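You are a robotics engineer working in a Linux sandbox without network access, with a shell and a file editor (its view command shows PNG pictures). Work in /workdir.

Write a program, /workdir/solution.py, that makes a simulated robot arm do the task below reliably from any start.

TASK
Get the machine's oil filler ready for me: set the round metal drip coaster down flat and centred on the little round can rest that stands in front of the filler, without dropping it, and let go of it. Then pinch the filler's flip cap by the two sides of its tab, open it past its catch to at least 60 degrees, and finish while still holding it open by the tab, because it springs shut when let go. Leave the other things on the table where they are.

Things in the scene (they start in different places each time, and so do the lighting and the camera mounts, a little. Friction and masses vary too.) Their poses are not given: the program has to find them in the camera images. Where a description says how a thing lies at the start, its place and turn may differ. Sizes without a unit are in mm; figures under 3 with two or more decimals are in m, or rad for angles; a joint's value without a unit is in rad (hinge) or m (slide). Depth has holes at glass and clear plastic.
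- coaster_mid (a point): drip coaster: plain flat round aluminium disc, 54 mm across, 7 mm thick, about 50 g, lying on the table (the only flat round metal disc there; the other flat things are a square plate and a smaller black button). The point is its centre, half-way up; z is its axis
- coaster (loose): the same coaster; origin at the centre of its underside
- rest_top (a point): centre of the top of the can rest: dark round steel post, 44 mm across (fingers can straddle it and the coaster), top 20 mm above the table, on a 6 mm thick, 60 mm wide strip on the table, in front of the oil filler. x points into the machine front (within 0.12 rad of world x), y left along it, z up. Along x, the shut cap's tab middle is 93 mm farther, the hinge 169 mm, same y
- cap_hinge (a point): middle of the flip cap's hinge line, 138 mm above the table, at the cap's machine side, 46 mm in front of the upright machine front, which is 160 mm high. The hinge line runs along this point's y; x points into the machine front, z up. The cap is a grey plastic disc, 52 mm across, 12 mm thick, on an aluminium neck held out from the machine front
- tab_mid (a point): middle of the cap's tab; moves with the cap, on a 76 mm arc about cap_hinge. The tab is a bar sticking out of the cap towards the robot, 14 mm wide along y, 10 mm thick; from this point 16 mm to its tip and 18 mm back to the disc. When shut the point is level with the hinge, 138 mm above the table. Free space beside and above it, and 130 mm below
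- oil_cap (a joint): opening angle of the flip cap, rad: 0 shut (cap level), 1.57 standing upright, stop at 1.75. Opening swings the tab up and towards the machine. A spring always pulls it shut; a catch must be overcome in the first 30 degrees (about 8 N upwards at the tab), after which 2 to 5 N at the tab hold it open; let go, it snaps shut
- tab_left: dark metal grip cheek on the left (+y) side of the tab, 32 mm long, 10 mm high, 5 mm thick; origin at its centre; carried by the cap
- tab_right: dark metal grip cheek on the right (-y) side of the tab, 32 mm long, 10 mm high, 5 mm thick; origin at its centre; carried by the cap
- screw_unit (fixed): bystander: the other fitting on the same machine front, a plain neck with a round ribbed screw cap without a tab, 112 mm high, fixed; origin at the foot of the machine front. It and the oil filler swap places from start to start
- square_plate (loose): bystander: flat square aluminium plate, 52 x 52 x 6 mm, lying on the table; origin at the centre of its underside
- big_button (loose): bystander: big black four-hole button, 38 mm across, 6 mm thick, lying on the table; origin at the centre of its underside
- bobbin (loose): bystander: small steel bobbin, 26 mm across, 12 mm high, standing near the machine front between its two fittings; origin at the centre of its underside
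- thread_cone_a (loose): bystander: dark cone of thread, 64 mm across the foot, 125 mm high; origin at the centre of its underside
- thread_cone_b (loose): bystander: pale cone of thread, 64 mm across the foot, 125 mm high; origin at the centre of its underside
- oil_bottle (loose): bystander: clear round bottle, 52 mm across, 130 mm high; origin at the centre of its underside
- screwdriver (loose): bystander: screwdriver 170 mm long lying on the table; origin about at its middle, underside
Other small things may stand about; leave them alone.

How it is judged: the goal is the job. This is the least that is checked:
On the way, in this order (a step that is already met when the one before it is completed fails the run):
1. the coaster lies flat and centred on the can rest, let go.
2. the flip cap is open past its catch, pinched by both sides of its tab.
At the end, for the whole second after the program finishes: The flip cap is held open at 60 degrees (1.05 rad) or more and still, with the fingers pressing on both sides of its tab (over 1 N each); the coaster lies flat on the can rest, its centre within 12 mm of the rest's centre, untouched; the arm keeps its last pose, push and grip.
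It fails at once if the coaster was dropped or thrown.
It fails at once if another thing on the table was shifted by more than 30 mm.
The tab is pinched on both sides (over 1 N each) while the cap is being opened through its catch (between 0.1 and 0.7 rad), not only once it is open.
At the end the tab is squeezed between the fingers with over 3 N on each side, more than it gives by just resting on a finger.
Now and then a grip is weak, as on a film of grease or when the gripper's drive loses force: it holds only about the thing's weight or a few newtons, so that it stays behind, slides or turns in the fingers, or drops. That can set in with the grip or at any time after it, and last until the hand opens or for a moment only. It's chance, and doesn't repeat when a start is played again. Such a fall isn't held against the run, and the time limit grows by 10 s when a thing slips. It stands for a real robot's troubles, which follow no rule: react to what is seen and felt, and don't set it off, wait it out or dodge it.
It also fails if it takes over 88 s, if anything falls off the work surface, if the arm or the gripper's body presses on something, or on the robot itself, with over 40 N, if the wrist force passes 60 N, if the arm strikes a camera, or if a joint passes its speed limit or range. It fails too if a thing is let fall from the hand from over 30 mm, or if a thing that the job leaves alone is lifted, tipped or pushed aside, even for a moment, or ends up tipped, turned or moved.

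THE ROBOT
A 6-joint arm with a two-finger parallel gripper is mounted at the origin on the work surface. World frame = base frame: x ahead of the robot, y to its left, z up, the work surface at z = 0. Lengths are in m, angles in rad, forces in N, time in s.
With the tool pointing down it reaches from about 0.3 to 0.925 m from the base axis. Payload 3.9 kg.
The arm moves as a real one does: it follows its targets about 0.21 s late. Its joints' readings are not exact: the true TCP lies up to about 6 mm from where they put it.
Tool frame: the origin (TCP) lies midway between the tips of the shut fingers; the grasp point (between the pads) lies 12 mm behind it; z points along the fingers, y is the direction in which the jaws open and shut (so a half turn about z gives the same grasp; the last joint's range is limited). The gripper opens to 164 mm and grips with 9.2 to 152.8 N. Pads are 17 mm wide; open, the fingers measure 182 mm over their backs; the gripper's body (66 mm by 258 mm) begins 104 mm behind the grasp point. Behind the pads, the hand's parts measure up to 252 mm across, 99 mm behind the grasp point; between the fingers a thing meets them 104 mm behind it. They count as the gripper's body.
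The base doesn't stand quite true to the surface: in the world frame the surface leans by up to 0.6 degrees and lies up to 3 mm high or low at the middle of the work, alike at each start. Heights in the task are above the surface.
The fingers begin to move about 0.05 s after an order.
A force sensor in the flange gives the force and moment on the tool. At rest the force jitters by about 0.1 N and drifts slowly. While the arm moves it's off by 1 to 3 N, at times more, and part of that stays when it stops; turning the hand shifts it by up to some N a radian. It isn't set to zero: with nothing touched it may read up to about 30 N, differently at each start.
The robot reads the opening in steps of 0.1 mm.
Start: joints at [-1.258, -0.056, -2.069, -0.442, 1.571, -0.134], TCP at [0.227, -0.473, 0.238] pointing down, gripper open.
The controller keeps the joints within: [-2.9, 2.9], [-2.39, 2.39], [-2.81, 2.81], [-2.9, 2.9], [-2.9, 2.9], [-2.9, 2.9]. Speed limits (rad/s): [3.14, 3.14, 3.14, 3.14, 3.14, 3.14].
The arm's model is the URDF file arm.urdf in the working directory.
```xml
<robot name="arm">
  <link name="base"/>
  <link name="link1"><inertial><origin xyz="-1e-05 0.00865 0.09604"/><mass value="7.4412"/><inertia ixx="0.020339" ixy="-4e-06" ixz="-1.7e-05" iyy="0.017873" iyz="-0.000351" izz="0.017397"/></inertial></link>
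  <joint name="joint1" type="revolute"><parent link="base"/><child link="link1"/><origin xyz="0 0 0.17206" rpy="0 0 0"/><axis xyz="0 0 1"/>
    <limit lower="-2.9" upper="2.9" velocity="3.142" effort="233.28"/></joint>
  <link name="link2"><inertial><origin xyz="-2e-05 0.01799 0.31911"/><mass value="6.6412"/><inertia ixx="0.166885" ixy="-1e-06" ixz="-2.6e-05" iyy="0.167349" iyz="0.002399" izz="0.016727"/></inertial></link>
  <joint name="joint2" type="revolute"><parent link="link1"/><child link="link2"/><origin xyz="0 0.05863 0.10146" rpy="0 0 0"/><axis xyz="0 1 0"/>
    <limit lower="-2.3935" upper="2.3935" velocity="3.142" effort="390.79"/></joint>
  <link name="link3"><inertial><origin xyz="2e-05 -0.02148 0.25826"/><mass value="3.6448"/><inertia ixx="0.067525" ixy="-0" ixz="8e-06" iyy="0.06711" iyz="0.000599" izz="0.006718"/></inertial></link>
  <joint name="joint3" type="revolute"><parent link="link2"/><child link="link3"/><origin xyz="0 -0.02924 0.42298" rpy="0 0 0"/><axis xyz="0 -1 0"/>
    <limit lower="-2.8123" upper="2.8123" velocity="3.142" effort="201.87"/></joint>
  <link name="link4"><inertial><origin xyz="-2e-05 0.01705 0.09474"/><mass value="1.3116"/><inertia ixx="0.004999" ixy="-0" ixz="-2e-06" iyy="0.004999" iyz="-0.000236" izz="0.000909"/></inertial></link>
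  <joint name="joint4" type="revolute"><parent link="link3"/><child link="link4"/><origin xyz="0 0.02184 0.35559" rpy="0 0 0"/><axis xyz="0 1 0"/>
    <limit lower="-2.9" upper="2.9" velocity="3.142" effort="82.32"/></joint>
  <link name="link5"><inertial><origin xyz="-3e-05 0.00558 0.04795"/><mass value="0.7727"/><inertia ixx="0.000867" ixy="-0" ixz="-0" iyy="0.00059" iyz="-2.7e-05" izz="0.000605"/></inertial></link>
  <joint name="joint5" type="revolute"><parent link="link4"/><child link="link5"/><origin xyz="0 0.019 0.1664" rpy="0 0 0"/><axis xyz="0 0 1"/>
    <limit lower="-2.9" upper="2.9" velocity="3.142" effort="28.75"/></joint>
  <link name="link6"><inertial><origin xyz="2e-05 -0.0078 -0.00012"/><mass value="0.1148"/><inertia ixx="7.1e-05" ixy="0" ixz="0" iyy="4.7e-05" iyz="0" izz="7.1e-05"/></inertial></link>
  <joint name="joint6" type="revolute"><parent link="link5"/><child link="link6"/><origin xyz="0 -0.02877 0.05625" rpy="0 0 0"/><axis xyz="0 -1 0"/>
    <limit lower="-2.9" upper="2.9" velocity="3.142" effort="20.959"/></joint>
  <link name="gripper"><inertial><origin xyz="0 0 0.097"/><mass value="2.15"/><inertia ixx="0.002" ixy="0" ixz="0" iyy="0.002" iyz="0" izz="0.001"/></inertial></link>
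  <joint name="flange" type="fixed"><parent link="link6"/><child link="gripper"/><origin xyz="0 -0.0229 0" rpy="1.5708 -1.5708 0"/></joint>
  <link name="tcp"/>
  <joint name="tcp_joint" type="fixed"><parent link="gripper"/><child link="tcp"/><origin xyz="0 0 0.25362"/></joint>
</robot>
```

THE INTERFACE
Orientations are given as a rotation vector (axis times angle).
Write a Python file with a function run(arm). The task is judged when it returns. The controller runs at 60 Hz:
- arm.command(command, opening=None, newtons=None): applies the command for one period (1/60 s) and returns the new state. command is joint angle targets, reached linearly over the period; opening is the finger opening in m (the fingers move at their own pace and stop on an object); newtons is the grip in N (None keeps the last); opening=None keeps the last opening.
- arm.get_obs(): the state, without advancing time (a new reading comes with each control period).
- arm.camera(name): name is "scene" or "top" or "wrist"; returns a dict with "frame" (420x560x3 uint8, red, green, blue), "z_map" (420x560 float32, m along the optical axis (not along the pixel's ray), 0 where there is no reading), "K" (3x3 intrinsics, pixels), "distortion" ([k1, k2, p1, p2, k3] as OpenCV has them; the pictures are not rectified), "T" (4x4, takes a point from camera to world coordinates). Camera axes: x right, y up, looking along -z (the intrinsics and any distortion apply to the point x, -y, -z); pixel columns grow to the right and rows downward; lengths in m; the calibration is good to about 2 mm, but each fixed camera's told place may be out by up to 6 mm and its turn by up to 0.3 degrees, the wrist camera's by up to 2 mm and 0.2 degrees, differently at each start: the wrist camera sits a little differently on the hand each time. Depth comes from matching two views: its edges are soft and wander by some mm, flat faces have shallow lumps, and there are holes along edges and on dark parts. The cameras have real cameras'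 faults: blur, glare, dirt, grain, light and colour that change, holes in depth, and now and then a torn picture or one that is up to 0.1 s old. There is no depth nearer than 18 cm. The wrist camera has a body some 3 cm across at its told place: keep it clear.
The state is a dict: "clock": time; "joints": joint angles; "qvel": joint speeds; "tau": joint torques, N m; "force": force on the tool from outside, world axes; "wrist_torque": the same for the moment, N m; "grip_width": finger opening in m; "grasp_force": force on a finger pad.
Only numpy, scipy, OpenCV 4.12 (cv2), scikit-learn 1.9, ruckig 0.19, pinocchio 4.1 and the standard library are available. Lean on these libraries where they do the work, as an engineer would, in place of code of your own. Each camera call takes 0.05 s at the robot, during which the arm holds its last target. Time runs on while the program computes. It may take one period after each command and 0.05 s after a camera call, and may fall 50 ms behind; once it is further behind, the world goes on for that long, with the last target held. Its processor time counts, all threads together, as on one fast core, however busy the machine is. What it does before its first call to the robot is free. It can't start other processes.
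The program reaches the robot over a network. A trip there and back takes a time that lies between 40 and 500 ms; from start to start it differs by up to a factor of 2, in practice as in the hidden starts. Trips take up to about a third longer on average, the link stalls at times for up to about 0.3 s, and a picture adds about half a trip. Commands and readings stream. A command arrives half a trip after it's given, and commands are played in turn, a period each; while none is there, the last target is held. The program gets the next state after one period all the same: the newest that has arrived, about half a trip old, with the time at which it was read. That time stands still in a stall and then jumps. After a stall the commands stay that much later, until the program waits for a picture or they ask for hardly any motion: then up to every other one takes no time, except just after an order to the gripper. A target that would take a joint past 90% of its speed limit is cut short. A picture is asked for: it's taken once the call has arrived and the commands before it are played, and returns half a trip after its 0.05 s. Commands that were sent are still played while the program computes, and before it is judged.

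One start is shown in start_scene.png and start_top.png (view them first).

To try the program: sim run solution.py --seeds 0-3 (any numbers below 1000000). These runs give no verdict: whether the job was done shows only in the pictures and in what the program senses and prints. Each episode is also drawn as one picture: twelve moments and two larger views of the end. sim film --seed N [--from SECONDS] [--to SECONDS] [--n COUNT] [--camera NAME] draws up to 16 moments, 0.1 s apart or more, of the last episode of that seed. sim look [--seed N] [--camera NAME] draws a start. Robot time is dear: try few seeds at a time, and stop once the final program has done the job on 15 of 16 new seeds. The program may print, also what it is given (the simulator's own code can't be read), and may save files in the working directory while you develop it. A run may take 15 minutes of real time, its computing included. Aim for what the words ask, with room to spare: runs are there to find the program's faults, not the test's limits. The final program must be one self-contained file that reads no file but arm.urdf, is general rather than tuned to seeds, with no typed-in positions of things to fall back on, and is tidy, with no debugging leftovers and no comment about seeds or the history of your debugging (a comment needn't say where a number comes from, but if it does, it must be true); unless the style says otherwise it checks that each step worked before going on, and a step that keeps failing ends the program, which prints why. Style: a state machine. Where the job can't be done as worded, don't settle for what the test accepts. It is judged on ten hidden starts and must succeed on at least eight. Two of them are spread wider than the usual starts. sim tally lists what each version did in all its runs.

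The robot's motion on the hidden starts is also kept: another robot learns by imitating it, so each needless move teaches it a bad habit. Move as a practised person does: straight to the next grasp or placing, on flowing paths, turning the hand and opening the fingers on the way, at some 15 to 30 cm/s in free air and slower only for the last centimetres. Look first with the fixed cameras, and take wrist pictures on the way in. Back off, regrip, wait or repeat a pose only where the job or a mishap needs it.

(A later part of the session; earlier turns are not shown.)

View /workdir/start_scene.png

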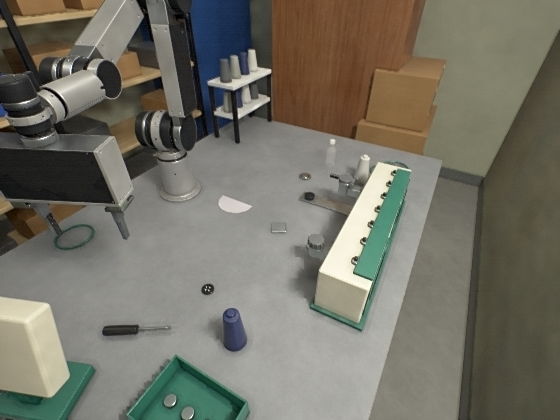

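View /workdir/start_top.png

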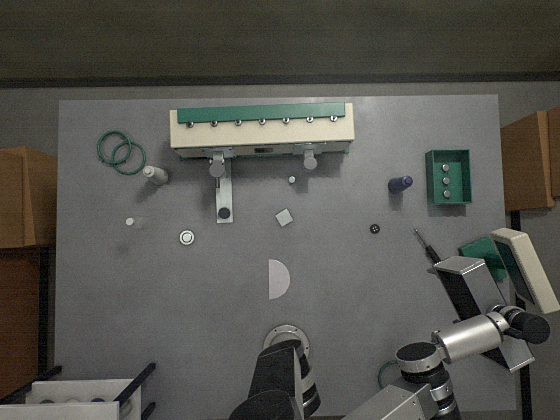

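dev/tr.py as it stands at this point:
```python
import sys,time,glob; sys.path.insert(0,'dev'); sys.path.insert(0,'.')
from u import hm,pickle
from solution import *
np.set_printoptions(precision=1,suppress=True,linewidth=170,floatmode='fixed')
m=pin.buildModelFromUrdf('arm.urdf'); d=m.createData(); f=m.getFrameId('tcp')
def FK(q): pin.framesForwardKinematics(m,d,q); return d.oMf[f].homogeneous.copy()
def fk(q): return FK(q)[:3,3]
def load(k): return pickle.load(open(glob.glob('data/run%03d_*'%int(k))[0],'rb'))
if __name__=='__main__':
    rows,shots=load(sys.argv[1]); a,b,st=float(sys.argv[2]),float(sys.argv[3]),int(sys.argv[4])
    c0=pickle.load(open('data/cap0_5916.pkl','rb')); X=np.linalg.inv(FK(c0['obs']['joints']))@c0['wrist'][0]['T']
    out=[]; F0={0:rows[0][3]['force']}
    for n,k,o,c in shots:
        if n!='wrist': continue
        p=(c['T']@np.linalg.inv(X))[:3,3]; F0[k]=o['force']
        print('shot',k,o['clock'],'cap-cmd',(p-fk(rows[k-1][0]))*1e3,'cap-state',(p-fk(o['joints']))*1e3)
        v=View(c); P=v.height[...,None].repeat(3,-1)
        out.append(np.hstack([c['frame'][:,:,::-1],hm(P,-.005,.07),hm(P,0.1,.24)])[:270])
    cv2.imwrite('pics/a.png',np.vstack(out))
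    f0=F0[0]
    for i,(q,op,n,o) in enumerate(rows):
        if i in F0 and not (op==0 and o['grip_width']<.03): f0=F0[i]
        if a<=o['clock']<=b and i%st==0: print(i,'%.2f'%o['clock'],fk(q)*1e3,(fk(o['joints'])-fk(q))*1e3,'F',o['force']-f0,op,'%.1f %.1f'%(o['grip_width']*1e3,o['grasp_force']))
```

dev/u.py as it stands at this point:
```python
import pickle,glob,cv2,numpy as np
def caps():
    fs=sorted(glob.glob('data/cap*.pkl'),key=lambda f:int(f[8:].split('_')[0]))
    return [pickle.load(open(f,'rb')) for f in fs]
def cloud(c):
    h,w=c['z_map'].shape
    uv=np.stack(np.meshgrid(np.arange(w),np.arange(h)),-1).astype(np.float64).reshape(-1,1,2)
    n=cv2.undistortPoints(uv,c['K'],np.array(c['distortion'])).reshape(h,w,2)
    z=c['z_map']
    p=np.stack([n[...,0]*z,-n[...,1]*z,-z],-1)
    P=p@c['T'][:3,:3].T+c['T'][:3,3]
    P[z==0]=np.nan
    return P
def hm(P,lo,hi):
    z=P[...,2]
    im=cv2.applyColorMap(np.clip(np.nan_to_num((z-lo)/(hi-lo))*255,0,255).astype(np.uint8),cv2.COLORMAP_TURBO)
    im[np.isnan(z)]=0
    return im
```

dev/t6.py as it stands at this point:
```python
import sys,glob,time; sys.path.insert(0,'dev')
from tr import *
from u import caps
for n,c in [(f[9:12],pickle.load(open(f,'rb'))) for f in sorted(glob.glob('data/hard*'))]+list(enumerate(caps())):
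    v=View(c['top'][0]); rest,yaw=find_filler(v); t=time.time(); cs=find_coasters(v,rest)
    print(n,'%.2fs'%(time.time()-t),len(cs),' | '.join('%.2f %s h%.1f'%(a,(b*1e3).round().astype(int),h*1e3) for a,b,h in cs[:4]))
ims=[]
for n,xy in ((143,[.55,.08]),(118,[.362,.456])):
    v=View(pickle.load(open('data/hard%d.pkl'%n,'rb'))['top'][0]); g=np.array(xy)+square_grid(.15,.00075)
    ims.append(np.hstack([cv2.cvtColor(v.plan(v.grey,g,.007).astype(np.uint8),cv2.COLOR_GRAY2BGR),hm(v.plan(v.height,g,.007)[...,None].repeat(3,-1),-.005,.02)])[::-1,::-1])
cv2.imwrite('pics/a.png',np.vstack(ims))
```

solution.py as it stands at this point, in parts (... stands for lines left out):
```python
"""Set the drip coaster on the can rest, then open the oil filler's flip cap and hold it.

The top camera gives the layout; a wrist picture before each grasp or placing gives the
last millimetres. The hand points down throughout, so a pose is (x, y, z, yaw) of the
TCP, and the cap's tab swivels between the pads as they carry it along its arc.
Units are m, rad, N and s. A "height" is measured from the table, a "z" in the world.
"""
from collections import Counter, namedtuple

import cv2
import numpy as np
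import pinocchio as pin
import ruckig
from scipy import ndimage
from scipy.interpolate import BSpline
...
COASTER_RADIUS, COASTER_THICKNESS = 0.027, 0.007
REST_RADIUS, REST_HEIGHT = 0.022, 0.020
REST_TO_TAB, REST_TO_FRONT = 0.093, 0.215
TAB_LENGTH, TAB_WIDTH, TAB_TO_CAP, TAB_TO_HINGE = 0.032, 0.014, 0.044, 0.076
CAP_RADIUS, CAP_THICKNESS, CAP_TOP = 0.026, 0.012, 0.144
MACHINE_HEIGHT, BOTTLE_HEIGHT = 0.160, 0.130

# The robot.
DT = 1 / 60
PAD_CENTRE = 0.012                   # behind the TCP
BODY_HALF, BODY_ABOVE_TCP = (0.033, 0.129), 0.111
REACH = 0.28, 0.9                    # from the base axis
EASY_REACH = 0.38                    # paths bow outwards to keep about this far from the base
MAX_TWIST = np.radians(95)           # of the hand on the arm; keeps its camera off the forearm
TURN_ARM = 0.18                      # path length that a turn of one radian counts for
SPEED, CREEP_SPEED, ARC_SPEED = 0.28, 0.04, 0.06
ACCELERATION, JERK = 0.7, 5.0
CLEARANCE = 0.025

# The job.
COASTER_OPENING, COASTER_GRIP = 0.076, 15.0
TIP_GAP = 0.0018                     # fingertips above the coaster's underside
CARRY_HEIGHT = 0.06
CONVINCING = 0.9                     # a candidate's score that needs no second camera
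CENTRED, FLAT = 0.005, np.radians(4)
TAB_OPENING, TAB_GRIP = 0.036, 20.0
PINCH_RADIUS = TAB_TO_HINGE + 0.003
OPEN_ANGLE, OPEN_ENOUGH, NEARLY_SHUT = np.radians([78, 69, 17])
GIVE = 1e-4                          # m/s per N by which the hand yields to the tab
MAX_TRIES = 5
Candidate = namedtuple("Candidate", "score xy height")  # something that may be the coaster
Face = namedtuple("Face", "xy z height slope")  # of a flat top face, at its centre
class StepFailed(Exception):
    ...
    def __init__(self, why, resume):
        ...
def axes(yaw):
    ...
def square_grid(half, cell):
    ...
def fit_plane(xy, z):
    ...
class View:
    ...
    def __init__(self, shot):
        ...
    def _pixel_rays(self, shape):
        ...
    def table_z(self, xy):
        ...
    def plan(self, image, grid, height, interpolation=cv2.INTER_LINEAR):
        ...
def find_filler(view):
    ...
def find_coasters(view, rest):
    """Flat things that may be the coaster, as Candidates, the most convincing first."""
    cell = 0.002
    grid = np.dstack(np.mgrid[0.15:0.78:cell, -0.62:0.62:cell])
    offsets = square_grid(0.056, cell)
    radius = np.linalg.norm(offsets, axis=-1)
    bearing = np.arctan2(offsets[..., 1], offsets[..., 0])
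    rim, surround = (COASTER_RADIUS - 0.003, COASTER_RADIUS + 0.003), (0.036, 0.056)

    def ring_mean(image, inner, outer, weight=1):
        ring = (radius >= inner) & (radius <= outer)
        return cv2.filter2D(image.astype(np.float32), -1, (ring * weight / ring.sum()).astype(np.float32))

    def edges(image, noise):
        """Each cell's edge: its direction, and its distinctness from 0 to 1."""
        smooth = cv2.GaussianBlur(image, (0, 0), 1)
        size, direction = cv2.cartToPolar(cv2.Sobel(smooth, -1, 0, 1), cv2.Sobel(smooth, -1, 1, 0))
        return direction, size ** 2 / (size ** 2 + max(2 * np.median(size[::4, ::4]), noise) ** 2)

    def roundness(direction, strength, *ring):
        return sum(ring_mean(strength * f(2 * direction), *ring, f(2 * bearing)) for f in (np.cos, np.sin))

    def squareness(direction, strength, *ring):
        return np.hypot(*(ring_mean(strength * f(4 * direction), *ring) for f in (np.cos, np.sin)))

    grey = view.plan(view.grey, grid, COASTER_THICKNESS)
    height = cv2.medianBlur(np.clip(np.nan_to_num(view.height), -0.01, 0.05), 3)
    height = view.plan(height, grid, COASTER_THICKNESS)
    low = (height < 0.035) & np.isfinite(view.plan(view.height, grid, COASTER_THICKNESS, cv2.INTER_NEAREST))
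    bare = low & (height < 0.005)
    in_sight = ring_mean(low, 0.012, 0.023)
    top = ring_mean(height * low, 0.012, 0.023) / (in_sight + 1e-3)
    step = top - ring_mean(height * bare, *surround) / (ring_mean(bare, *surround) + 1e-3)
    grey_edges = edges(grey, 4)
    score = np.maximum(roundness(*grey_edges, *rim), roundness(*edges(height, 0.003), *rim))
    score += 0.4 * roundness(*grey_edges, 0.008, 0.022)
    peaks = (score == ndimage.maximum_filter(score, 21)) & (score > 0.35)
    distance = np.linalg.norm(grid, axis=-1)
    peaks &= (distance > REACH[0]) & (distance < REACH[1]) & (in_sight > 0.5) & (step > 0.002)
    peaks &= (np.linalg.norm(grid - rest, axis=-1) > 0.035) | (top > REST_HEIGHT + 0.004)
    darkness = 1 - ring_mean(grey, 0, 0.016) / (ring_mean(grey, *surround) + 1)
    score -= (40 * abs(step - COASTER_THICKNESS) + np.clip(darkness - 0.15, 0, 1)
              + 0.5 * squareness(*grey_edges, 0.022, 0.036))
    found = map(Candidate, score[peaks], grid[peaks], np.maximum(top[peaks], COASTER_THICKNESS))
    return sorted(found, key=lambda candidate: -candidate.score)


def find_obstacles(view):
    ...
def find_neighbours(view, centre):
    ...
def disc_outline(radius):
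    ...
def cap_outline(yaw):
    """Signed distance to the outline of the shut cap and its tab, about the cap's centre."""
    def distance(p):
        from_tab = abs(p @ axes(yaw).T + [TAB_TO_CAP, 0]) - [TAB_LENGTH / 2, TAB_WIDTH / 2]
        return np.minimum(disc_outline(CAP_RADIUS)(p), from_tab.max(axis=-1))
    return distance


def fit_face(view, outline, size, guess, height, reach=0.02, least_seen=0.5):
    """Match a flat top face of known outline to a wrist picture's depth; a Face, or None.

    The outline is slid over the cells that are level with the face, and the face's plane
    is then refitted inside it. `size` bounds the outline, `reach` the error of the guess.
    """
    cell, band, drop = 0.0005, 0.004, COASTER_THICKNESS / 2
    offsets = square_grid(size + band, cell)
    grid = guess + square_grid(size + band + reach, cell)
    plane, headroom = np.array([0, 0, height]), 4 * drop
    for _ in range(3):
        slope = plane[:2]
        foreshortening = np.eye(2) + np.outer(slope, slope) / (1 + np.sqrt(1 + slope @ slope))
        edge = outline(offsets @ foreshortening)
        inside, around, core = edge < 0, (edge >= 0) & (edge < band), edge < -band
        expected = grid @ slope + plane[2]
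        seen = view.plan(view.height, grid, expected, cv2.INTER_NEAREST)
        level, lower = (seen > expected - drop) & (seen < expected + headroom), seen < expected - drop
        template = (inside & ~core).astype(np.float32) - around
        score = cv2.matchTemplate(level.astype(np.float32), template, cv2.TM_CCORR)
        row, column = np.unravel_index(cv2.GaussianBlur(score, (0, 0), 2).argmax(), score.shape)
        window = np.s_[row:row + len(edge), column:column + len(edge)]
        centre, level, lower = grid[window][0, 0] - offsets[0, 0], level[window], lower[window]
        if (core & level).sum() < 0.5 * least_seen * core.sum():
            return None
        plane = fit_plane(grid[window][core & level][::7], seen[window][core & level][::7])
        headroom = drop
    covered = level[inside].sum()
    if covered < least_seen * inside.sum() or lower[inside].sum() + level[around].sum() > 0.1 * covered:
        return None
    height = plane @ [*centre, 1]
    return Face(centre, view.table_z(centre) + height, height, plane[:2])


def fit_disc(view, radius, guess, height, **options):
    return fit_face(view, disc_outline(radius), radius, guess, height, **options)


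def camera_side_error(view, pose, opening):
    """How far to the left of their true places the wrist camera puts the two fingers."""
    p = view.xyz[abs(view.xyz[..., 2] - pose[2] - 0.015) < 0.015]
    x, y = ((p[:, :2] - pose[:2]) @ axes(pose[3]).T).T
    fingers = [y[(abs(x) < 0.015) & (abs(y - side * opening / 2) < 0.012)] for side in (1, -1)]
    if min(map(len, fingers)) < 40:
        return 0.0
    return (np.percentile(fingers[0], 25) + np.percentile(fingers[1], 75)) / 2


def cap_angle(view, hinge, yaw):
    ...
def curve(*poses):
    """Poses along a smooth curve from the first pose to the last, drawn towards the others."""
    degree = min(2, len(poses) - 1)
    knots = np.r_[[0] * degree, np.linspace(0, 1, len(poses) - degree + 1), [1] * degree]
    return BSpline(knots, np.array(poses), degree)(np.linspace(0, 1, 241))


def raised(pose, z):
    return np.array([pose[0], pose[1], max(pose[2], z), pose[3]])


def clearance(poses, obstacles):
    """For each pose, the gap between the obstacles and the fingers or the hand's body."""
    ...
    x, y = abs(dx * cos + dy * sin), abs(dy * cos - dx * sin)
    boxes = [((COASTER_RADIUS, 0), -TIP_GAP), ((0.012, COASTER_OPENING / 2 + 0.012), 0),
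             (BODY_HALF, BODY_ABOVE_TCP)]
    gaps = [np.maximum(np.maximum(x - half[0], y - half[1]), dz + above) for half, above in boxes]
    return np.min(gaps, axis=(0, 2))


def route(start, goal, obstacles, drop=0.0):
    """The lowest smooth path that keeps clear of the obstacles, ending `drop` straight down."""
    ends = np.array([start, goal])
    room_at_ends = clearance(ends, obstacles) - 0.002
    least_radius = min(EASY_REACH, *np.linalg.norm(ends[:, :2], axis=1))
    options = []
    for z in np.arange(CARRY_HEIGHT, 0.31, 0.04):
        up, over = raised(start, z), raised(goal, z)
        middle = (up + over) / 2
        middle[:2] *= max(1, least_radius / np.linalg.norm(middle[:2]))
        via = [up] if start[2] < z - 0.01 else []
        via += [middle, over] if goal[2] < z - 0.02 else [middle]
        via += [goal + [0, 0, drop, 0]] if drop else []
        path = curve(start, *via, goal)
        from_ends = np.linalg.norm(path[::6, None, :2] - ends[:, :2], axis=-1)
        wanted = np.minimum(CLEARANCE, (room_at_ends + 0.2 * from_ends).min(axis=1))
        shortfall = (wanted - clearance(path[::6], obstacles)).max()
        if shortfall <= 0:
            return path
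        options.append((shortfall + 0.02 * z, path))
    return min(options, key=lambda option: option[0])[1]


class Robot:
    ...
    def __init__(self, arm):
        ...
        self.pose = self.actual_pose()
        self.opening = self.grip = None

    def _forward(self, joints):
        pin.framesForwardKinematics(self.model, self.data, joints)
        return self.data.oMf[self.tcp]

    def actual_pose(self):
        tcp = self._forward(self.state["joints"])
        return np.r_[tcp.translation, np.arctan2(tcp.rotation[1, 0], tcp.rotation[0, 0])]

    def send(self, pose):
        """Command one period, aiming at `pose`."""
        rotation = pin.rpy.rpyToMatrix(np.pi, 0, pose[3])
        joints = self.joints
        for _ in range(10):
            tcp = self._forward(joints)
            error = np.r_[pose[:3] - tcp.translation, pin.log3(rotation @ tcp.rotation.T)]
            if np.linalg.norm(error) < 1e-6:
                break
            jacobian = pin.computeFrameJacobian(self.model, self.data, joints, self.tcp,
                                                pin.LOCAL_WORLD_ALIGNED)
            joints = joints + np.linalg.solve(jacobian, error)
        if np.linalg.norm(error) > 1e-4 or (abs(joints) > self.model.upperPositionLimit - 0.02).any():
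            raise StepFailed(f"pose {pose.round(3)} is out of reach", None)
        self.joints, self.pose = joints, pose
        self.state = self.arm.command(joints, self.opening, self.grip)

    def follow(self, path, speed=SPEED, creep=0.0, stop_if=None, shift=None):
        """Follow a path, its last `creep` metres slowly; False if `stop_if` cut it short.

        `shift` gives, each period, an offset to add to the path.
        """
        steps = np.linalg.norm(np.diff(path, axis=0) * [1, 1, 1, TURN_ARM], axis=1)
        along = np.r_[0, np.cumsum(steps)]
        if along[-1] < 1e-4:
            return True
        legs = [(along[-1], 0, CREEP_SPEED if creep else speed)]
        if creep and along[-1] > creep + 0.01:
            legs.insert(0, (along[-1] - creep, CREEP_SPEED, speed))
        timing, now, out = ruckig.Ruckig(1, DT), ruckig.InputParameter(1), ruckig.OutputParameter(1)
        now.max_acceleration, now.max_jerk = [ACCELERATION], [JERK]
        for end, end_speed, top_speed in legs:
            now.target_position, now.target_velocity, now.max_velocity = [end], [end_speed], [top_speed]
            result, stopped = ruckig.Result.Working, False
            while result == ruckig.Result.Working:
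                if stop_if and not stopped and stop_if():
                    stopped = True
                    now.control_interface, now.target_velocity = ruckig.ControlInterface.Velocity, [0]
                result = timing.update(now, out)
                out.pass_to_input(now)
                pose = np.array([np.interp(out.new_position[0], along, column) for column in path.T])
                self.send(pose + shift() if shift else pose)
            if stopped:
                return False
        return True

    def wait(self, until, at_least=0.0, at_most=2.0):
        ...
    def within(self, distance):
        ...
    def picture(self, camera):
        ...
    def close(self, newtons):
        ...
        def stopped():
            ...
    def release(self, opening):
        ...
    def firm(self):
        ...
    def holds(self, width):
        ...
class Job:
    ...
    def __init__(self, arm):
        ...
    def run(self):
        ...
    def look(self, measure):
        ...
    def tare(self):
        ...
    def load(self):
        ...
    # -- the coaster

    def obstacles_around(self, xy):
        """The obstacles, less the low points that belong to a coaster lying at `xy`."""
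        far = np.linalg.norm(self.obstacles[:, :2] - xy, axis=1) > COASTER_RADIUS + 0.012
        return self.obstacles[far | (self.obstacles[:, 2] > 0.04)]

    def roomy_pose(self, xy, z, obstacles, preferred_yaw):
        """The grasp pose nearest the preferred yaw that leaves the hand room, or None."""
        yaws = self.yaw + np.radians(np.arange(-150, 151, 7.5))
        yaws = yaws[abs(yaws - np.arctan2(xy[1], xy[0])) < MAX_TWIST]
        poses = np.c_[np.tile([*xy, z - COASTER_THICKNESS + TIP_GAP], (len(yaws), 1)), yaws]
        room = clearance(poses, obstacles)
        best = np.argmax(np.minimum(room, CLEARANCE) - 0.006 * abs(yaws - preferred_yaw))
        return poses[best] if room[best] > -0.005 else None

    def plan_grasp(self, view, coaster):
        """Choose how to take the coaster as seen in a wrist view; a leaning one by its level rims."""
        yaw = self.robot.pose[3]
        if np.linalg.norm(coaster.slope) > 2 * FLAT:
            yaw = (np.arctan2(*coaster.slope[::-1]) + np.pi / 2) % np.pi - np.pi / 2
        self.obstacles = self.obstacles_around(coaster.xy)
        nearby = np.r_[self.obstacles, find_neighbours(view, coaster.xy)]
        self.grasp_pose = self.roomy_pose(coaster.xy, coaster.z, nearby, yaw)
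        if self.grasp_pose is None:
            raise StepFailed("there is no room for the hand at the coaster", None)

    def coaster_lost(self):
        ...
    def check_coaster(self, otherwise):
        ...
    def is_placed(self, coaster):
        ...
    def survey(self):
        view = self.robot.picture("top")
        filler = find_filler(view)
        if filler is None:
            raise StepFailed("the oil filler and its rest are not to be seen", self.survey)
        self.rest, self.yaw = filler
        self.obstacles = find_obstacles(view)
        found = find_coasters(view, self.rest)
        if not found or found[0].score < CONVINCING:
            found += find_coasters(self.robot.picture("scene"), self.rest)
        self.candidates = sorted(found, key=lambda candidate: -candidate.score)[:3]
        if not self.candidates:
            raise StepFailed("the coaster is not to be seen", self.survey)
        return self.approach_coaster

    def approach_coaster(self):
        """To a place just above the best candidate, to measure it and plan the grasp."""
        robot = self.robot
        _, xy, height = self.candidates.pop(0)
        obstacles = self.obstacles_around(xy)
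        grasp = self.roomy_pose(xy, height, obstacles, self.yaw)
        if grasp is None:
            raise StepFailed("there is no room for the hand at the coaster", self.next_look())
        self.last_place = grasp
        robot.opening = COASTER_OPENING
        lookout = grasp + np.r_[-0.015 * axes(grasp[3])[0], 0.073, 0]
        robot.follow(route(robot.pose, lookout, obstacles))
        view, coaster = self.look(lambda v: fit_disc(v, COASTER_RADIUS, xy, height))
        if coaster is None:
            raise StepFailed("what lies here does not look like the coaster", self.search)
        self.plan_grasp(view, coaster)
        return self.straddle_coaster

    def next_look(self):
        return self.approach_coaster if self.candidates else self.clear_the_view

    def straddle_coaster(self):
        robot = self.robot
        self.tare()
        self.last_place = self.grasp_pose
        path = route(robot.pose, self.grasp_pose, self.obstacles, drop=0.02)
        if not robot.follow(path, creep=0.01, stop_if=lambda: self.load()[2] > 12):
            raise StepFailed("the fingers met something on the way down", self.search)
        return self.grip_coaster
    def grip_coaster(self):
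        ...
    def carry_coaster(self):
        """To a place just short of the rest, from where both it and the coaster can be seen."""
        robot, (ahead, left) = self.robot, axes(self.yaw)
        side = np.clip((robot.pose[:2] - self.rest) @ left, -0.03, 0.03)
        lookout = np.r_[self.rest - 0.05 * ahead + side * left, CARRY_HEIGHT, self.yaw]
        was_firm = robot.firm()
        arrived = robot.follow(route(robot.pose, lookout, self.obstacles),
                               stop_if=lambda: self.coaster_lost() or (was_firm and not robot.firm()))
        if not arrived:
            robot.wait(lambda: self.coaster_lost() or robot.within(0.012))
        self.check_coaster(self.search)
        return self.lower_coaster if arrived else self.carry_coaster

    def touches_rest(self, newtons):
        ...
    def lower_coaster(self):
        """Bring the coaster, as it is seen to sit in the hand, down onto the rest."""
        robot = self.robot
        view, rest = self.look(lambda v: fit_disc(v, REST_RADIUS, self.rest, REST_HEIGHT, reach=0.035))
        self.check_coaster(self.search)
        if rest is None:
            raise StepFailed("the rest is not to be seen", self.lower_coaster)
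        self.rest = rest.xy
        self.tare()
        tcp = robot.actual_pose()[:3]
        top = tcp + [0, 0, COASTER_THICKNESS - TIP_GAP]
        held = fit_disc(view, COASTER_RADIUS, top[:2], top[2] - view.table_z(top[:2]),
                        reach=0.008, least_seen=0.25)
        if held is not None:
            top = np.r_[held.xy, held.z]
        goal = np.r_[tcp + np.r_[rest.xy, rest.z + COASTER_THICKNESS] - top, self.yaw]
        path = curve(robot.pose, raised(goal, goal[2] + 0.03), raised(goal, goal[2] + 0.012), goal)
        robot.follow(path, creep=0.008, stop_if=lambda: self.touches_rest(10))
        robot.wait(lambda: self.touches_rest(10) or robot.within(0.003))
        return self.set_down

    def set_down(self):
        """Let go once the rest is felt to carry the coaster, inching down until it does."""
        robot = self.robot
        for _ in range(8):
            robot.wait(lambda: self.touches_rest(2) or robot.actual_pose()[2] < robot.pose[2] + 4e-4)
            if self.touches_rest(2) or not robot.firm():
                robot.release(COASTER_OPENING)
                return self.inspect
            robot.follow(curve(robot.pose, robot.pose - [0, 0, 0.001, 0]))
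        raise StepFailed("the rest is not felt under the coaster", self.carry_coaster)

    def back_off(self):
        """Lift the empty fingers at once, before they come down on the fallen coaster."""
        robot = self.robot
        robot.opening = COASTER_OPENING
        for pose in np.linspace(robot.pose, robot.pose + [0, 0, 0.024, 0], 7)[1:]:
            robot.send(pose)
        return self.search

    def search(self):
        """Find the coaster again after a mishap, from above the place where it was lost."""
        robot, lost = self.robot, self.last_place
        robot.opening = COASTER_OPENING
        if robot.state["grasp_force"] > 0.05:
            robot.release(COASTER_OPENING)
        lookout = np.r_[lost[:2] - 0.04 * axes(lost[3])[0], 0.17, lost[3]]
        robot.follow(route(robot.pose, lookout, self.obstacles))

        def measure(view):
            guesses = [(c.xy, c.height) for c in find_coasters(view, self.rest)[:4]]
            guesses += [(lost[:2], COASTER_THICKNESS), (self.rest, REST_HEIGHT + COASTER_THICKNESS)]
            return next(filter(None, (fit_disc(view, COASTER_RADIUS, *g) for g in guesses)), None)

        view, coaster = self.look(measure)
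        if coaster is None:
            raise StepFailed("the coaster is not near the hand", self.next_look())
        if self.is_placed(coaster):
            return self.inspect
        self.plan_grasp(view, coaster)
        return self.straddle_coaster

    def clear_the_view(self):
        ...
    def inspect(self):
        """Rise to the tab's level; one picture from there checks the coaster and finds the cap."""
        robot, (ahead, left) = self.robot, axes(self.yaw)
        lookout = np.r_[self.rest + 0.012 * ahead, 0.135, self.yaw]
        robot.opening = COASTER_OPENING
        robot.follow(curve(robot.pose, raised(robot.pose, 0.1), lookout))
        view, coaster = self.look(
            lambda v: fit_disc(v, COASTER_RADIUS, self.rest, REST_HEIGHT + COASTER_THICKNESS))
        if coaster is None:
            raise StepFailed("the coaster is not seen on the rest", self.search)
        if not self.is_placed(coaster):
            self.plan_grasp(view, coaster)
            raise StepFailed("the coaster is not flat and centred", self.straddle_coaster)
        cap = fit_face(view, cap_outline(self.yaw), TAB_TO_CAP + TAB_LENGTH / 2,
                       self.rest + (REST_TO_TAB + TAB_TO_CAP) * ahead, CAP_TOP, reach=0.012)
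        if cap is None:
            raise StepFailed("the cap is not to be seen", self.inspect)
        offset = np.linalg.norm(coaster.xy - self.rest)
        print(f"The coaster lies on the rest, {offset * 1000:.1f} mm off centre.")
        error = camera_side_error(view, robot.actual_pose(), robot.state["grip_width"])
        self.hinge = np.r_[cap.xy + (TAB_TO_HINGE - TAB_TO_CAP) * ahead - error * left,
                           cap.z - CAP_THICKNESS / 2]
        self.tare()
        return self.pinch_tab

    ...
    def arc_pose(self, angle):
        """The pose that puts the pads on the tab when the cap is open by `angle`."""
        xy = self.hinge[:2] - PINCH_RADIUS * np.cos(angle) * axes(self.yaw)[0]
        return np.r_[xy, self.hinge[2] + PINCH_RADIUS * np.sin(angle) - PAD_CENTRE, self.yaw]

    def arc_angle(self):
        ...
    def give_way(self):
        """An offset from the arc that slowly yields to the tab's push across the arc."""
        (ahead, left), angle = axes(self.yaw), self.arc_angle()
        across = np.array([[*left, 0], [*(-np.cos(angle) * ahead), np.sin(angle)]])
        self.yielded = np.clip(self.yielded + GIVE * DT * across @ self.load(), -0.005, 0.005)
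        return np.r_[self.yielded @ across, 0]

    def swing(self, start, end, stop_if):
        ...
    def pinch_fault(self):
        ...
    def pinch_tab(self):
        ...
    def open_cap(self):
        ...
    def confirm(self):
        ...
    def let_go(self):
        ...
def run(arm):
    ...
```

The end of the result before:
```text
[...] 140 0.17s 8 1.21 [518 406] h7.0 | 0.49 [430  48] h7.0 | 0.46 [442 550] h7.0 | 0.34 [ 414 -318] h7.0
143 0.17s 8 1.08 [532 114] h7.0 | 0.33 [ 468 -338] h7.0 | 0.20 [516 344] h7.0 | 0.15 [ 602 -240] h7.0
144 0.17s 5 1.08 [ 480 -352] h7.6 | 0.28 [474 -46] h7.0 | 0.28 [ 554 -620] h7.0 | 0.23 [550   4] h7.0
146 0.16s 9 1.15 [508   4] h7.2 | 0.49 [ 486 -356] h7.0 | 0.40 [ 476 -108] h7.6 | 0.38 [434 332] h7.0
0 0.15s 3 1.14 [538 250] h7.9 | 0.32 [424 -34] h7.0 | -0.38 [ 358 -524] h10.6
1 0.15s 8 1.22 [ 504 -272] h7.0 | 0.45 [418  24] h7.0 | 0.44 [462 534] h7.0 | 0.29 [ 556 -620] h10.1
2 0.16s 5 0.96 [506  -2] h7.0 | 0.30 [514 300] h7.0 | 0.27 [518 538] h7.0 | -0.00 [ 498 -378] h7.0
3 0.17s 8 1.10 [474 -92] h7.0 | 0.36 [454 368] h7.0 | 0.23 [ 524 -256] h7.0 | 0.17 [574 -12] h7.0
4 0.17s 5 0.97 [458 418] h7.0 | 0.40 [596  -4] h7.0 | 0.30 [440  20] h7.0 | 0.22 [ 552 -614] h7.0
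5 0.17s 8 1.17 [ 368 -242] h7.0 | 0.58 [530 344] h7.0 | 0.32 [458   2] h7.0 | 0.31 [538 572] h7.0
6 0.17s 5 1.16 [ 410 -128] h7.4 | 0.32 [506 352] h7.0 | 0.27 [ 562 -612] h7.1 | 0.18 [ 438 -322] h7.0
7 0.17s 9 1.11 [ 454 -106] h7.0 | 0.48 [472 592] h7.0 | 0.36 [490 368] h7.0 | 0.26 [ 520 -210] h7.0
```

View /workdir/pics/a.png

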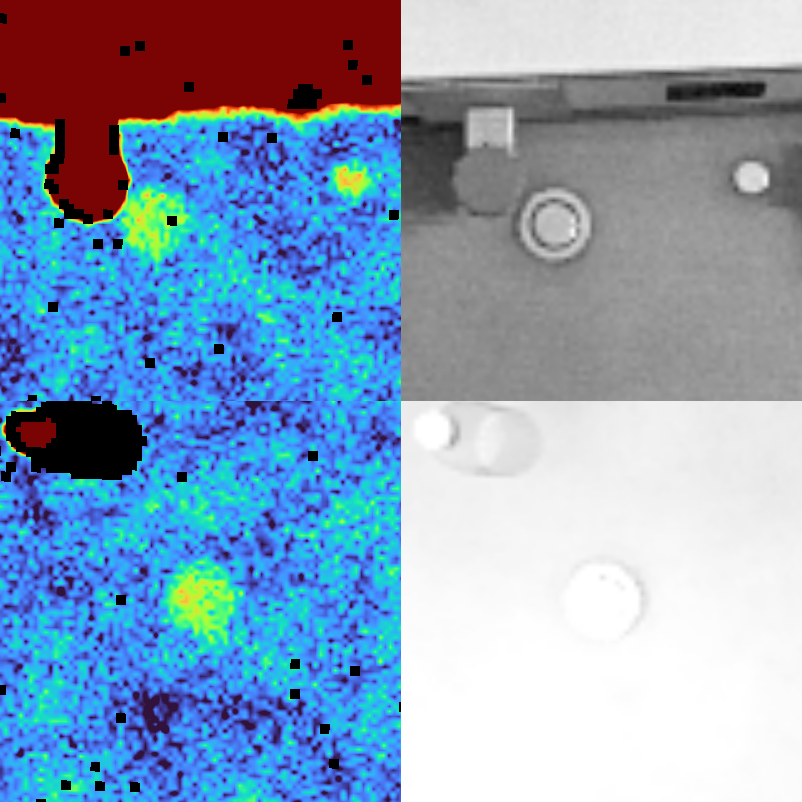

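```bash
cd /workdir; cp solution.py dev/before_lean.py; python - <<'E'
s=open('solution.py').read()
def rep(a,b,n=1):
    global s
    assert s.count(a)==n,(a,s.count(a))
    s=s.replace(a,b)
def between(a,b,new):
    global s
    i=s.index(a); j=s.index(b,i); s=s[:i]+new+s[j:]
between('The top camera gives','Units are','''The top camera gives the layout; a wrist picture before each grasp or placing gives the
last millimetres. A pose is (x, y, z, yaw, lean) of the TCP. The hand points down, and
leans forward about its jaw axis only where the elbow or a tight spot calls for it. The
cap's tab swivels between the pads as they carry it along its arc.
''')
rep('''    score -= (40 * abs(step - COASTER_THICKNESS) + np.clip(darkness - 0.15, 0, 1)
              + 0.5 * squareness(*grey_edges, 0.022, 0.036))
''','''    smallness = ring_mean(height * low, 0, 0.012) - top
    score -= 40 * abs(step - COASTER_THICKNESS) + 40 * np.maximum(smallness - 0.001, 0)
    score -= np.maximum(darkness - 0.15, 0) + 0.5 * squareness(*grey_edges, 0.022, 0.036)
''')
rep('''EASY_REACH = 0.38                    # paths bow outwards to keep about this far from the base
''','''EASY_REACH = 0.38                    # paths bow outwards to keep about this far from the base
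MAX_ELBOW = 2.73                     # planned poses fold the elbow no further than this
LEANS = np.radians(np.arange(-16, 21, 4))
''')
rep("CONVINCING = 0.9                     # a candidate's score that needs no second camera","CONVINCING = 0.7                     # a candidate's score that leaves little doubt")
# tolerance of the matcher
rep("reach=0.02, least_seen=0.5):","reach=0.02, least_seen=0.5, misfit=0.2):")
rep('''    is then refitted inside it. `size` bounds the outline, `reach` the error of the guess.
''','''    is then refitted inside it. `size` bounds the outline and `reach` the error of the guess;
    `least_seen` and `misfit` are the shares of the face that must agree and may disagree.
''')
rep('''    if covered < least_seen * inside.sum() or lower[inside].sum() + level[around].sum() > 0.1 * covered:
''','''    astray = lower[inside].sum() + level[around].sum()
    if covered < least_seen * inside.sum() or astray > misfit * covered:
''')
rep('''def camera_side_error(''','''def identify_coaster(view, guess, height):
    """The coaster's top if that is what lies at the guess; too strict for the square plate."""
    return fit_disc(view, COASTER_RADIUS, guess, height, reach=0.025, least_seen=0.4, misfit=0.11)


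def camera_side_error(''')
between('def raised(','def route(','''def lifted(pose, by):
    return pose + [0, 0, by, 0, 0]


def raised(pose, z):
    return lifted(pose, max(z - pose[2], 0))


def clearance(poses, obstacles):
    """For each pose, the gap between the obstacles and the fingers, their load or the hand's body."""
    x, y, z, yaw, lean = np.atleast_2d(poses).T[..., None]
    dx, dy, dz = obstacles[:, 0] - x, obstacles[:, 1] - y, obstacles[:, 2] - z
    ahead, left = dx * np.cos(yaw) + dy * np.sin(yaw), dy * np.cos(yaw) - dx * np.sin(yaw)
    ahead, up = ahead * np.cos(lean) - dz * np.sin(lean), ahead * np.sin(lean) + dz * np.cos(lean)
    boxes = [((0.012, COASTER_OPENING / 2 + 0.012), 0), (BODY_HALF, BODY_ABOVE_TCP)]
    gaps = [np.maximum(np.maximum(abs(ahead) - half[0], abs(left) - half[1]), bottom - up)
            for half, bottom in boxes]
    gaps.append(np.maximum(np.hypot(dx, dy) - COASTER_RADIUS, -TIP_GAP - dz))
    return np.min(gaps, axis=(0, 2), initial=np.inf)


''')
rep('''        middle[:2] *= max(1, least_radius / np.linalg.norm(middle[:2]))
''','''        middle[:2] *= max(1, 1.6 * least_radius / np.linalg.norm(middle[:2]) - 0.6)
''')
rep("[goal + [0, 0, drop, 0]]","[lifted(goal, drop)]")
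between('    def actual_pose(','    def follow(','''    def actual_pose(self):
        tcp = self._forward(self.state["joints"])
        _, lean, yaw = pin.rpy.matrixToRpy(tcp.rotation)
        return np.r_[tcp.translation, yaw, lean]

    def solve(self, pose):
        """The joint angles for a pose, starting from the present ones; None if out of reach."""
        rotation = pin.rpy.rpyToMatrix(np.pi, pose[4], pose[3])
        joints = self.joints
        for _ in range(40):
            tcp = self._forward(joints)
            error = np.r_[pose[:3] - tcp.translation, pin.log3(rotation @ tcp.rotation.T)]
            if np.linalg.norm(error) < 1e-6:
                return joints if (abs(joints) < self.model.upperPositionLimit - 0.02).all() else None
            jacobian = pin.computeFrameJacobian(self.model, self.data, joints, self.tcp,
                                                pin.LOCAL_WORLD_ALIGNED)
            step = np.linalg.solve(jacobian, error)
            joints = joints + step / max(1, abs(step).max() / 0.2)
        return None

    def reaches_easily(self, pose):
        joints = self.solve(pose)
        return joints is not None and abs(joints[2]) < MAX_ELBOW

    def send(self, pose):
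        """Command one period, aiming at `pose`."""
        joints = self.solve(pose)
        if joints is None:
            raise StepFailed(f"pose {pose.round(3)} is out of reach", None)
        self.joints, self.pose = joints, pose
        self.state = self.arm.command(joints, self.opening, self.grip)

''')
rep("[1, 1, 1, TURN_ARM], axis=1)","[1, 1, 1, TURN_ARM, 2 * TURN_ARM], axis=1)")
between('    def roomy_pose(','    def plan_grasp(','''    def roomy_pose(self, xy, z, obstacles, preferred_yaw):
        """The grasp that leaves the hand room with the least turning and leaning, or None."""
        yaws = self.yaw + np.radians(np.arange(-150, 151, 7.5))
        yaws = yaws[abs(yaws - np.arctan2(xy[1], xy[0])) < MAX_TWIST]
        yaws, leans = (values.ravel() for values in np.meshgrid(yaws, LEANS))
        tip_z = z - COASTER_THICKNESS + TIP_GAP + PAD_HALF_WIDTH * abs(np.sin(leans))
        poses = np.c_[np.tile(xy, (len(yaws), 1)), tip_z, yaws, leans]
        room = clearance(poses, obstacles[np.linalg.norm(obstacles[:, :2] - xy, axis=1) < 0.18])
        merit = np.minimum(room, CLEARANCE) + 2 * np.minimum(room, CLEARANCE / 2)
        merit -= 0.006 * abs(yaws - preferred_yaw) + 0.13 * abs(leans)
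        order = [index for index in np.argsort(-merit) if room[index] > -0.003]
        return next(filter(self.robot.reaches_easily, poses[order]), None)

''')
rep("PAD_CENTRE = 0.012                   # behind the TCP","PAD_HALF_WIDTH = 0.0085\nPAD_CENTRE = 0.012                   # behind the TCP")
rep('''        found = find_coasters(view, self.rest)
        if not found or found[0].score < CONVINCING:
            found += find_coasters(self.robot.picture("scene"), self.rest)
        self.candidates = sorted(found, key=lambda candidate: -candidate.score)[:3]
''','''        self.candidates = find_coasters(view, self.rest)[:4]
''')
between('    def approach_coaster(','    def next_look(','''    def approach_coaster(self):
        """To a place just above the best candidate, to measure it and plan the grasp."""
        robot = self.robot
        score, xy, height = self.candidates.pop(0)
        obstacles = self.obstacles_around(xy)
        grasp = self.roomy_pose(xy, height, obstacles, self.yaw)
        if grasp is None:
            raise StepFailed("there is no room for the hand at the coaster", self.next_look())
        self.last_place = grasp
        robot.opening = COASTER_OPENING
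        lookouts = [grasp + np.r_[-back * axes(grasp[3])[0], 0.073, 0, 0] for back in (0.015, 0)]
        lookout = max(lookouts, key=lambda pose: min(clearance(pose, obstacles)[0], CLEARANCE / 2))
        robot.follow(route(robot.pose, lookout, obstacles))
        view, coaster = self.look(lambda v: identify_coaster(v, xy, height))
        if coaster is None:
            raise StepFailed("what lies here does not look like the coaster",
                             self.search if score > CONVINCING else self.next_look())
        # The two cameras disagree by some mm; move what the top one saw to suit the hand's.
        self.rest = self.rest + coaster.xy - xy
        self.obstacles[:, :2] += coaster.xy - xy
        self.plan_grasp(view, coaster)
        return self.straddle_coaster

''')
rep('''        lookout = np.r_[self.rest - 0.05 * ahead + side * left, CARRY_HEIGHT, self.yaw]
''','''        place = np.r_[self.rest - 0.05 * ahead + side * left, CARRY_HEIGHT, self.yaw]
        # Keeping the grasp's lean keeps the coaster level; what must change, the rest evens out.
        leans = sorted(LEANS[LEANS > np.radians(-10)], key=lambda lean: abs(lean - self.grasp_pose[4]))
        lookouts = [np.r_[place, lean] for lean in leans]
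        lookout = next(filter(robot.reaches_easily, lookouts), lookouts[0])
''')
rep("- top, self.yaw]","- top, robot.pose[3:]]")
rep("curve(robot.pose, raised(goal, goal[2] + 0.03), raised(goal, goal[2] + 0.012), goal)","curve(robot.pose, lifted(goal, 0.03), lifted(goal, 0.012), goal)")
rep("robot.pose - [0, 0, 0.001, 0]","lifted(robot.pose, -0.001)")
rep("robot.pose + [0, 0, 0.024, 0]","lifted(robot.pose, 0.024)")
rep("0.17, lost[3]]","0.17, lost[3:]]")
rep("(fit_disc(view, COASTER_RADIUS, *g) for g in guesses)","(identify_coaster(view, *guess) for guess in guesses)")
rep("0.135, self.yaw]","0.135, self.yaw, 0]")
rep("- PAD_CENTRE, self.yaw]","- PAD_CENTRE, self.yaw, 0]")
rep("np.r_[self.yielded @ across, 0]","np.r_[self.yielded @ across, 0, 0]")
open('solution.py','w').write(s)
E
python dev/t6.py | cut -c1-90
cat > dev/t7.py <<'E'
import sys,glob,time; sys.path.insert(0,'dev')
from tr import *
from u import caps
class Fake:
    def __init__(s,o): s.o=dict(o); s.Q=[o['joints']]
    def get_obs(s): return s.o
    def command(s,q,a=None,b=None): s.Q.append(q); s.o['joints']=q; return s.o
def sim(c,rest,yaw,ob,xy):
    a=Fake(c['obs']); J=Job(a); J.rest,J.yaw,J.obstacles=rest,yaw,ob; R=J.robot; ob=J.obstacles=J.obstacles_around(xy)
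    t=time.time(); g=J.roomy_pose(xy,.007,ob,yaw); t=time.time()-t
    if g is None: return None
    P=[]; f=R.follow
    def spy(p,**k): P.append(p); k.pop('stop_if',0); return f(p,**k)
    R.follow=spy
    L=[g + np.r_[-b * axes(g[3])[0], 0.073, 0, 0] for b in (0.015, 0)]
    R.follow(route(R.pose,max(L,key=lambda p:min(clearance(p,ob)[0],.0125)),ob)); J.grasp_pose=g; J.straddle_coaster()
    R.grip=15; a.o['grasp_force']=15; J.carry_coaster(); R.follow(curve(R.pose,np.r_[rest,.022,R.pose[3:]]))
    Q=np.array(a.Q)
    return [*xy*1e3,*np.degrees([g[3]-yaw,g[4],R.pose[4]]),clearance(g,ob)[0]*1e3,*[clearance(p[::4],ob).min()*1e3 for p in P[:3]],P[2][:,2].max()*1e3,abs(np.diff(Q,axis=0)).max()*60,abs(Q[:,2]).max()*100,abs(Q[:,5]).max(),t*1e3]
print('    x y turn lean lean2 room c0 c1 c2 ztop qd q3 q6 ms')
S=[(f[9:12],pickle.load(open(f,'rb'))) for f in sorted(glob.glob('data/hard*'))]+list(enumerate(caps())); res=[]; rng=np.random.default_rng(0)
for n,c in S:
    v=View(c['top'][0]); rest,yaw=find_filler(v); ob=find_obstacles(v)
    print(n,np.array(sim(c,rest,yaw,ob,find_coasters(v,rest)[0].xy)))
    k=0
    while k<8 and len(sys.argv)>1:
        xy=rng.uniform([.28,-.5],[.62,.5]); sh=np.array([rng.uniform(-.04,.02),0]); o2=ob+[*sh,0]
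        if np.linalg.norm(o2[o2[:,2]<.06,:2]-xy,axis=1).min()<.055 or np.linalg.norm(xy)<.31 or (xy-rest-sh)@axes(yaw)[0]>.125: continue
        k+=1
        try: r=sim(c,rest+sh,yaw,o2,xy)
        except StepFailed as e: print('   FAIL',xy*1e3,(rest+sh)*1e3,e.args[0]); continue
        if r is None: print('   no room',xy*1e3,(rest+sh)*1e3)
        else: res.append(r)
if res:
    res=np.array(res); print(len(res),res.min(0),res.max(0),sep='\n'); print(res[np.argsort(res[:,6:9].min(1))[:8]]); print(res[np.argsort(-res[:,9])[:4]]); print(res[np.argsort(-res[:,11])[:4]])
E
python dev/t7.py 1
```

```text
104 0.18s 9 1.12 [392 322] h7.0 | 0.29 [332 -76] h7.0 | 0.23 [546   0] h7.0 | 0.21 [490 60
106 0.18s 8 0.93 [ 502 -396] h7.0 | 0.34 [446 344] h7.0 | 0.26 [628 140] h9.7 | 0.23 [644 
110 0.18s 10 1.13 [556  66] h7.1 | 0.32 [ 452 -290] h7.0 | 0.29 [452 368] h7.0 | 0.28 [ 54
111 0.17s 8 1.14 [540  98] h7.0 | 0.48 [480 288] h7.0 | 0.12 [574  -4] h7.0 | 0.12 [ 484 -
115 0.17s 5 0.83 [ 586 -390] h7.0 | 0.45 [518 602] h7.0 | 0.29 [420  20] h7.0 | 0.13 [456 
118 0.17s 11 0.59 [362 456] h7.0 | 0.33 [560  12] h7.0 | 0.23 [474 -26] h7.0 | 0.13 [ 560 
119 0.17s 8 1.02 [ 448 -424] h7.0 | 0.45 [450   4] h7.0 | 0.24 [480 346] h7.0 | 0.21 [ 542
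126 0.18s 7 1.03 [ 544 -444] h7.0 | 0.35 [502 296] h7.0 | 0.34 [516  22] h7.0 | 0.18 [560 
131 0.17s 6 0.75 [428 362] h7.0 | 0.38 [456 598] h7.0 | 0.20 [ 462 -370] h7.0 | 0.20 [434 
133 0.17s 6 0.80 [568  74] h8.4 | 0.45 [ 470 -338] h7.0 | 0.43 [490 358] h7.0 | -0.07 [ 70
135 0.17s 5 1.13 [522 108] h7.0 | 0.34 [578 320] h7.0 | 0.29 [ 448 -312] h7.0 | 0.17 [624 
139 0.18s 8 1.00 [ 588 -358] h7.0 | 0.39 [476 574] h7.0 | 0.34 [ 534 -170] h7.0 | 0.28 [48
140 0.18s 8 1.19 [518 406] h7.0 | 0.46 [442 550] h7.0 | 0.45 [430  48] h7.0 | 0.34 [ 414 -
143 0.18s 8 1.08 [532 114] h7.0 | 0.33 [ 468 -338] h7.0 | 0.15 [ 602 -240] h7.0 | 0.07 [51
144 0.18s 5 1.07 [ 480 -352] h7.6 | 0.22 [452 354] h7.0 | 0.19 [474 -46] h7.0 | 0.14 [550 
146 0.17s 9 1.15 [508   4] h7.2 | 0.48 [ 486 -356] h7.0 | 0.40 [ 476 -108] h7.6 | 0.31 [43
0 0.17s 3 1.11 [538 250] h7.9 | 0.32 [424 -34] h7.0 | -0.66 [ 358 -524] h10.6
1 0.17s 8 1.19 [ 504 -272] h7.0 | 0.44 [462 534] h7.0 | 0.36 [418  24] h7.0 | 0.28 [446 37
2 0.17s 5 0.95 [506  -2] h7.0 | 0.30 [514 300] h7.0 | 0.27 [518 538] h7.0 | -0.05 [ 498 -3
3 0.17s 8 1.09 [474 -92] h7.0 | 0.28 [454 368] h7.0 | 0.23 [ 524 -256] h7.0 | 0.16 [ 430 -
4 0.17s 5 0.96 [458 418] h7.0 | 0.30 [440  20] h7.0 | 0.26 [596  -4] h7.0 | 0.19 [ 592 -16
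5 0.17s 8 1.17 [ 368 -242] h7.0 | 0.51 [530 344] h7.0 | 0.32 [458   2] h7.0 | 0.31 [538 57
6 0.17s 5 1.12 [ 410 -128] h7.4 | 0.32 [506 352] h7.0 | 0.13 [ 562 -612] h7.1 | 0.05 [ 438
7 0.17s 9 1.08 [ 454 -106] h7.0 | 0.48 [472 592] h7.0 | 0.35 [490 368] h7.0 | 0.26 [ 520 -
    x y turn lean lean2 room c0 c1 c2 ztop qd q3 q6 ms
104 [392.0 322.0   0.0   0.0   0.0  67.0  67.0  67.0  35.2  60.0   0.8 259.8   0.7   2.0]
106 [ 502.0 -396.0    0.0    0.0    0.0   31.2   49.2   31.2   31.2   60.0    0.6  247.9    0.8    1.9]
110 [556.0  66.0  22.5   0.0   0.0  26.7  49.1  26.7  26.7  60.0   1.0 251.7   0.4   4.8]
111 [540.0  98.0  30.0   0.0   0.0  27.8  46.6  27.8  27.8  60.0   1.1 255.7   0.5   4.2]
115 [ 586.0 -390.0  -22.5    0.0    0.0   28.0   52.2   28.0   28.0   60.0    0.7  246.4    0.6    2.3]
118 [362.0 456.0   0.0   0.0   0.0  59.0  62.0  59.0  37.0  60.0   0.8 268.2   0.9   1.5]
119 [ 448.0 -424.0    0.0    0.0    0.0   36.2   52.7   36.0   34.5   60.0    0.7  264.4    0.8    2.3]
126 [ 544.0 -444.0    0.0    0.0    0.0   31.7   52.3   31.7   31.7   60.0    0.6  262.8    0.9    2.5]
131 [428.0 362.0  30.0   0.0   0.0  36.1  55.8  36.1  35.8  60.0   0.7 256.9   0.4   2.2]
133 [568.0  74.0   0.0   0.0   0.0  25.3  55.9  25.3  25.3  60.0   0.6 244.9   0.5   3.7]
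135 [522.0 108.0  37.5   0.0   0.0  22.6  34.4  22.6  22.6  60.0   1.2 262.4   0.7   4.6]
139 [ 588.0 -358.0    0.0    0.0    0.0   17.1   40.5   17.1   16.4  100.0    0.8  247.4    0.6    6.6]
140 [518.0 406.0  90.0   0.0   0.0  24.9  32.7  24.9  24.9 100.0   1.1 257.7   1.0   2.4]
143 [532.0 114.0  15.0   0.0   0.0  -2.3   9.7  -2.3  -2.3  60.0   0.7 270.6   0.6   9.6]
144 [ 480.0 -352.0    0.0    0.0    0.0   43.2   59.5   43.2   30.4   60.0    0.7  269.9    0.7    2.8]
146 [508.0   4.0 -30.0   0.0   0.0  30.1  40.0  30.1  30.1  60.0   1.2 271.2   0.4   5.3]
0 [538.0 250.0   0.0   0.0   0.0  82.0  85.5  82.0  37.8  60.0   0.7 252.1   0.4   1.3]
1 [ 504.0 -272.0    0.0    0.0    0.0   35.0   63.9   35.0   35.0   60.0    0.7  259.8    0.7    1.8]
2 [506.0  -2.0   0.0   0.0   0.0  34.4  58.8  34.4  34.4  60.0   0.7 261.5   0.5   3.4]
3 [474.0 -92.0   0.0   0.0   0.0  25.9  43.5  25.9  25.9  60.0   0.8 257.4   0.7   2.8]
4 [458.0 418.0  45.0   0.0   0.0  29.8  55.8  29.8  29.8  60.0   0.7 259.3   0.4   2.4]
5 [ 368.0 -242.0    0.0    0.0    0.0  156.5  151.6  156.5   34.2   60.0    0.9  267.8    0.7    0.9]
6 [ 410.0 -128.0    0.0    0.0    0.0  138.9  124.1  138.9   38.4   60.0    0.9  264.2    0.5    1.0]
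7 [ 454.0 -106.0    0.0    0.0    0.0   30.8   53.3   30.8   27.0   60.0    1.0  253.7    0.5    1.5]
192
[ 282.1 -493.6 -105.0  -16.0   -8.0   -1.8    5.9   -1.8   -1.8   60.0    0.6  231.7    0.2    0.8]
[600.9 495.3  75.0  16.0  16.0 179.7 165.4 179.7  41.0 300.0   1.5 277.9   1.8  54.2]
[[ 535.0 -336.1   45.0    0.0    0.0   -1.8   26.5   -1.8   -1.8   60.0    0.9  254.6    1.4    9.2]
 [ 422.7  487.7    0.0   -4.0   -4.0    1.3   16.2    1.3    1.3   60.0    0.8  258.8    0.8    2.1]
 [ 573.6  481.2   60.0    8.0    8.0    7.8    5.9    6.5    3.9  300.0    1.0  231.7    0.4    4.3]
 [ 429.3  495.3   22.5   -4.0   -4.0    6.1   20.3    4.9    5.8   60.0    0.8  265.8    0.5    1.5]
 [ 543.4 -303.1   15.0  -16.0   -8.0    6.9   38.0    5.2    5.1   60.0    0.7  263.7    0.9    9.7]
 [ 446.2  476.5   37.5   -4.0   -4.0    8.9   23.1    7.6    8.9   60.0    0.7  270.1    0.4    1.9]
 [ 577.0  -27.7   30.0   -4.0   -4.0   10.4   30.1    9.8   10.1   60.0    1.0  267.2    0.6   11.4]
 [ 548.3   56.8   22.5   -4.0    0.0   11.6   32.5   10.8   10.7  100.0    0.9  268.8    0.6   11.9]]
[[ 573.6  481.2   60.0    8.0    8.0    7.8    5.9    6.5    3.9  300.0    1.0  231.7    0.4    4.3]
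 [ 571.5 -466.4   60.0    0.0    0.0   27.3   25.6   25.6   24.3  220.0    1.1  244.7    1.8    4.6]
 [ 596.9 -385.1  -45.0    0.0    0.0   26.6   36.7   26.6   25.6  100.0    0.6  254.7    0.2    2.1]
 [ 597.9  315.9    7.5    0.0    0.0   28.1   31.1   28.1   28.1  100.0    0.8  249.7    0.4    5.2]]
[[373.1 438.0   0.0   0.0   0.0  34.4  55.8  34.4  34.4  60.0   0.8 277.9   0.8   1.9]
 [346.5 471.8   0.0   0.0   0.0  99.3  76.5  99.3  38.7  60.0   0.8 277.7   0.8   1.5]
 [302.9 273.3   0.0   0.0   0.0 112.1  96.5 112.1  38.0  60.0   1.0 273.3   0.7   1.0]
 [408.3 208.5   0.0   0.0   0.0 105.7  90.9 105.7  36.1  60.0   0.8 273.2   0.6   1.0]]
```

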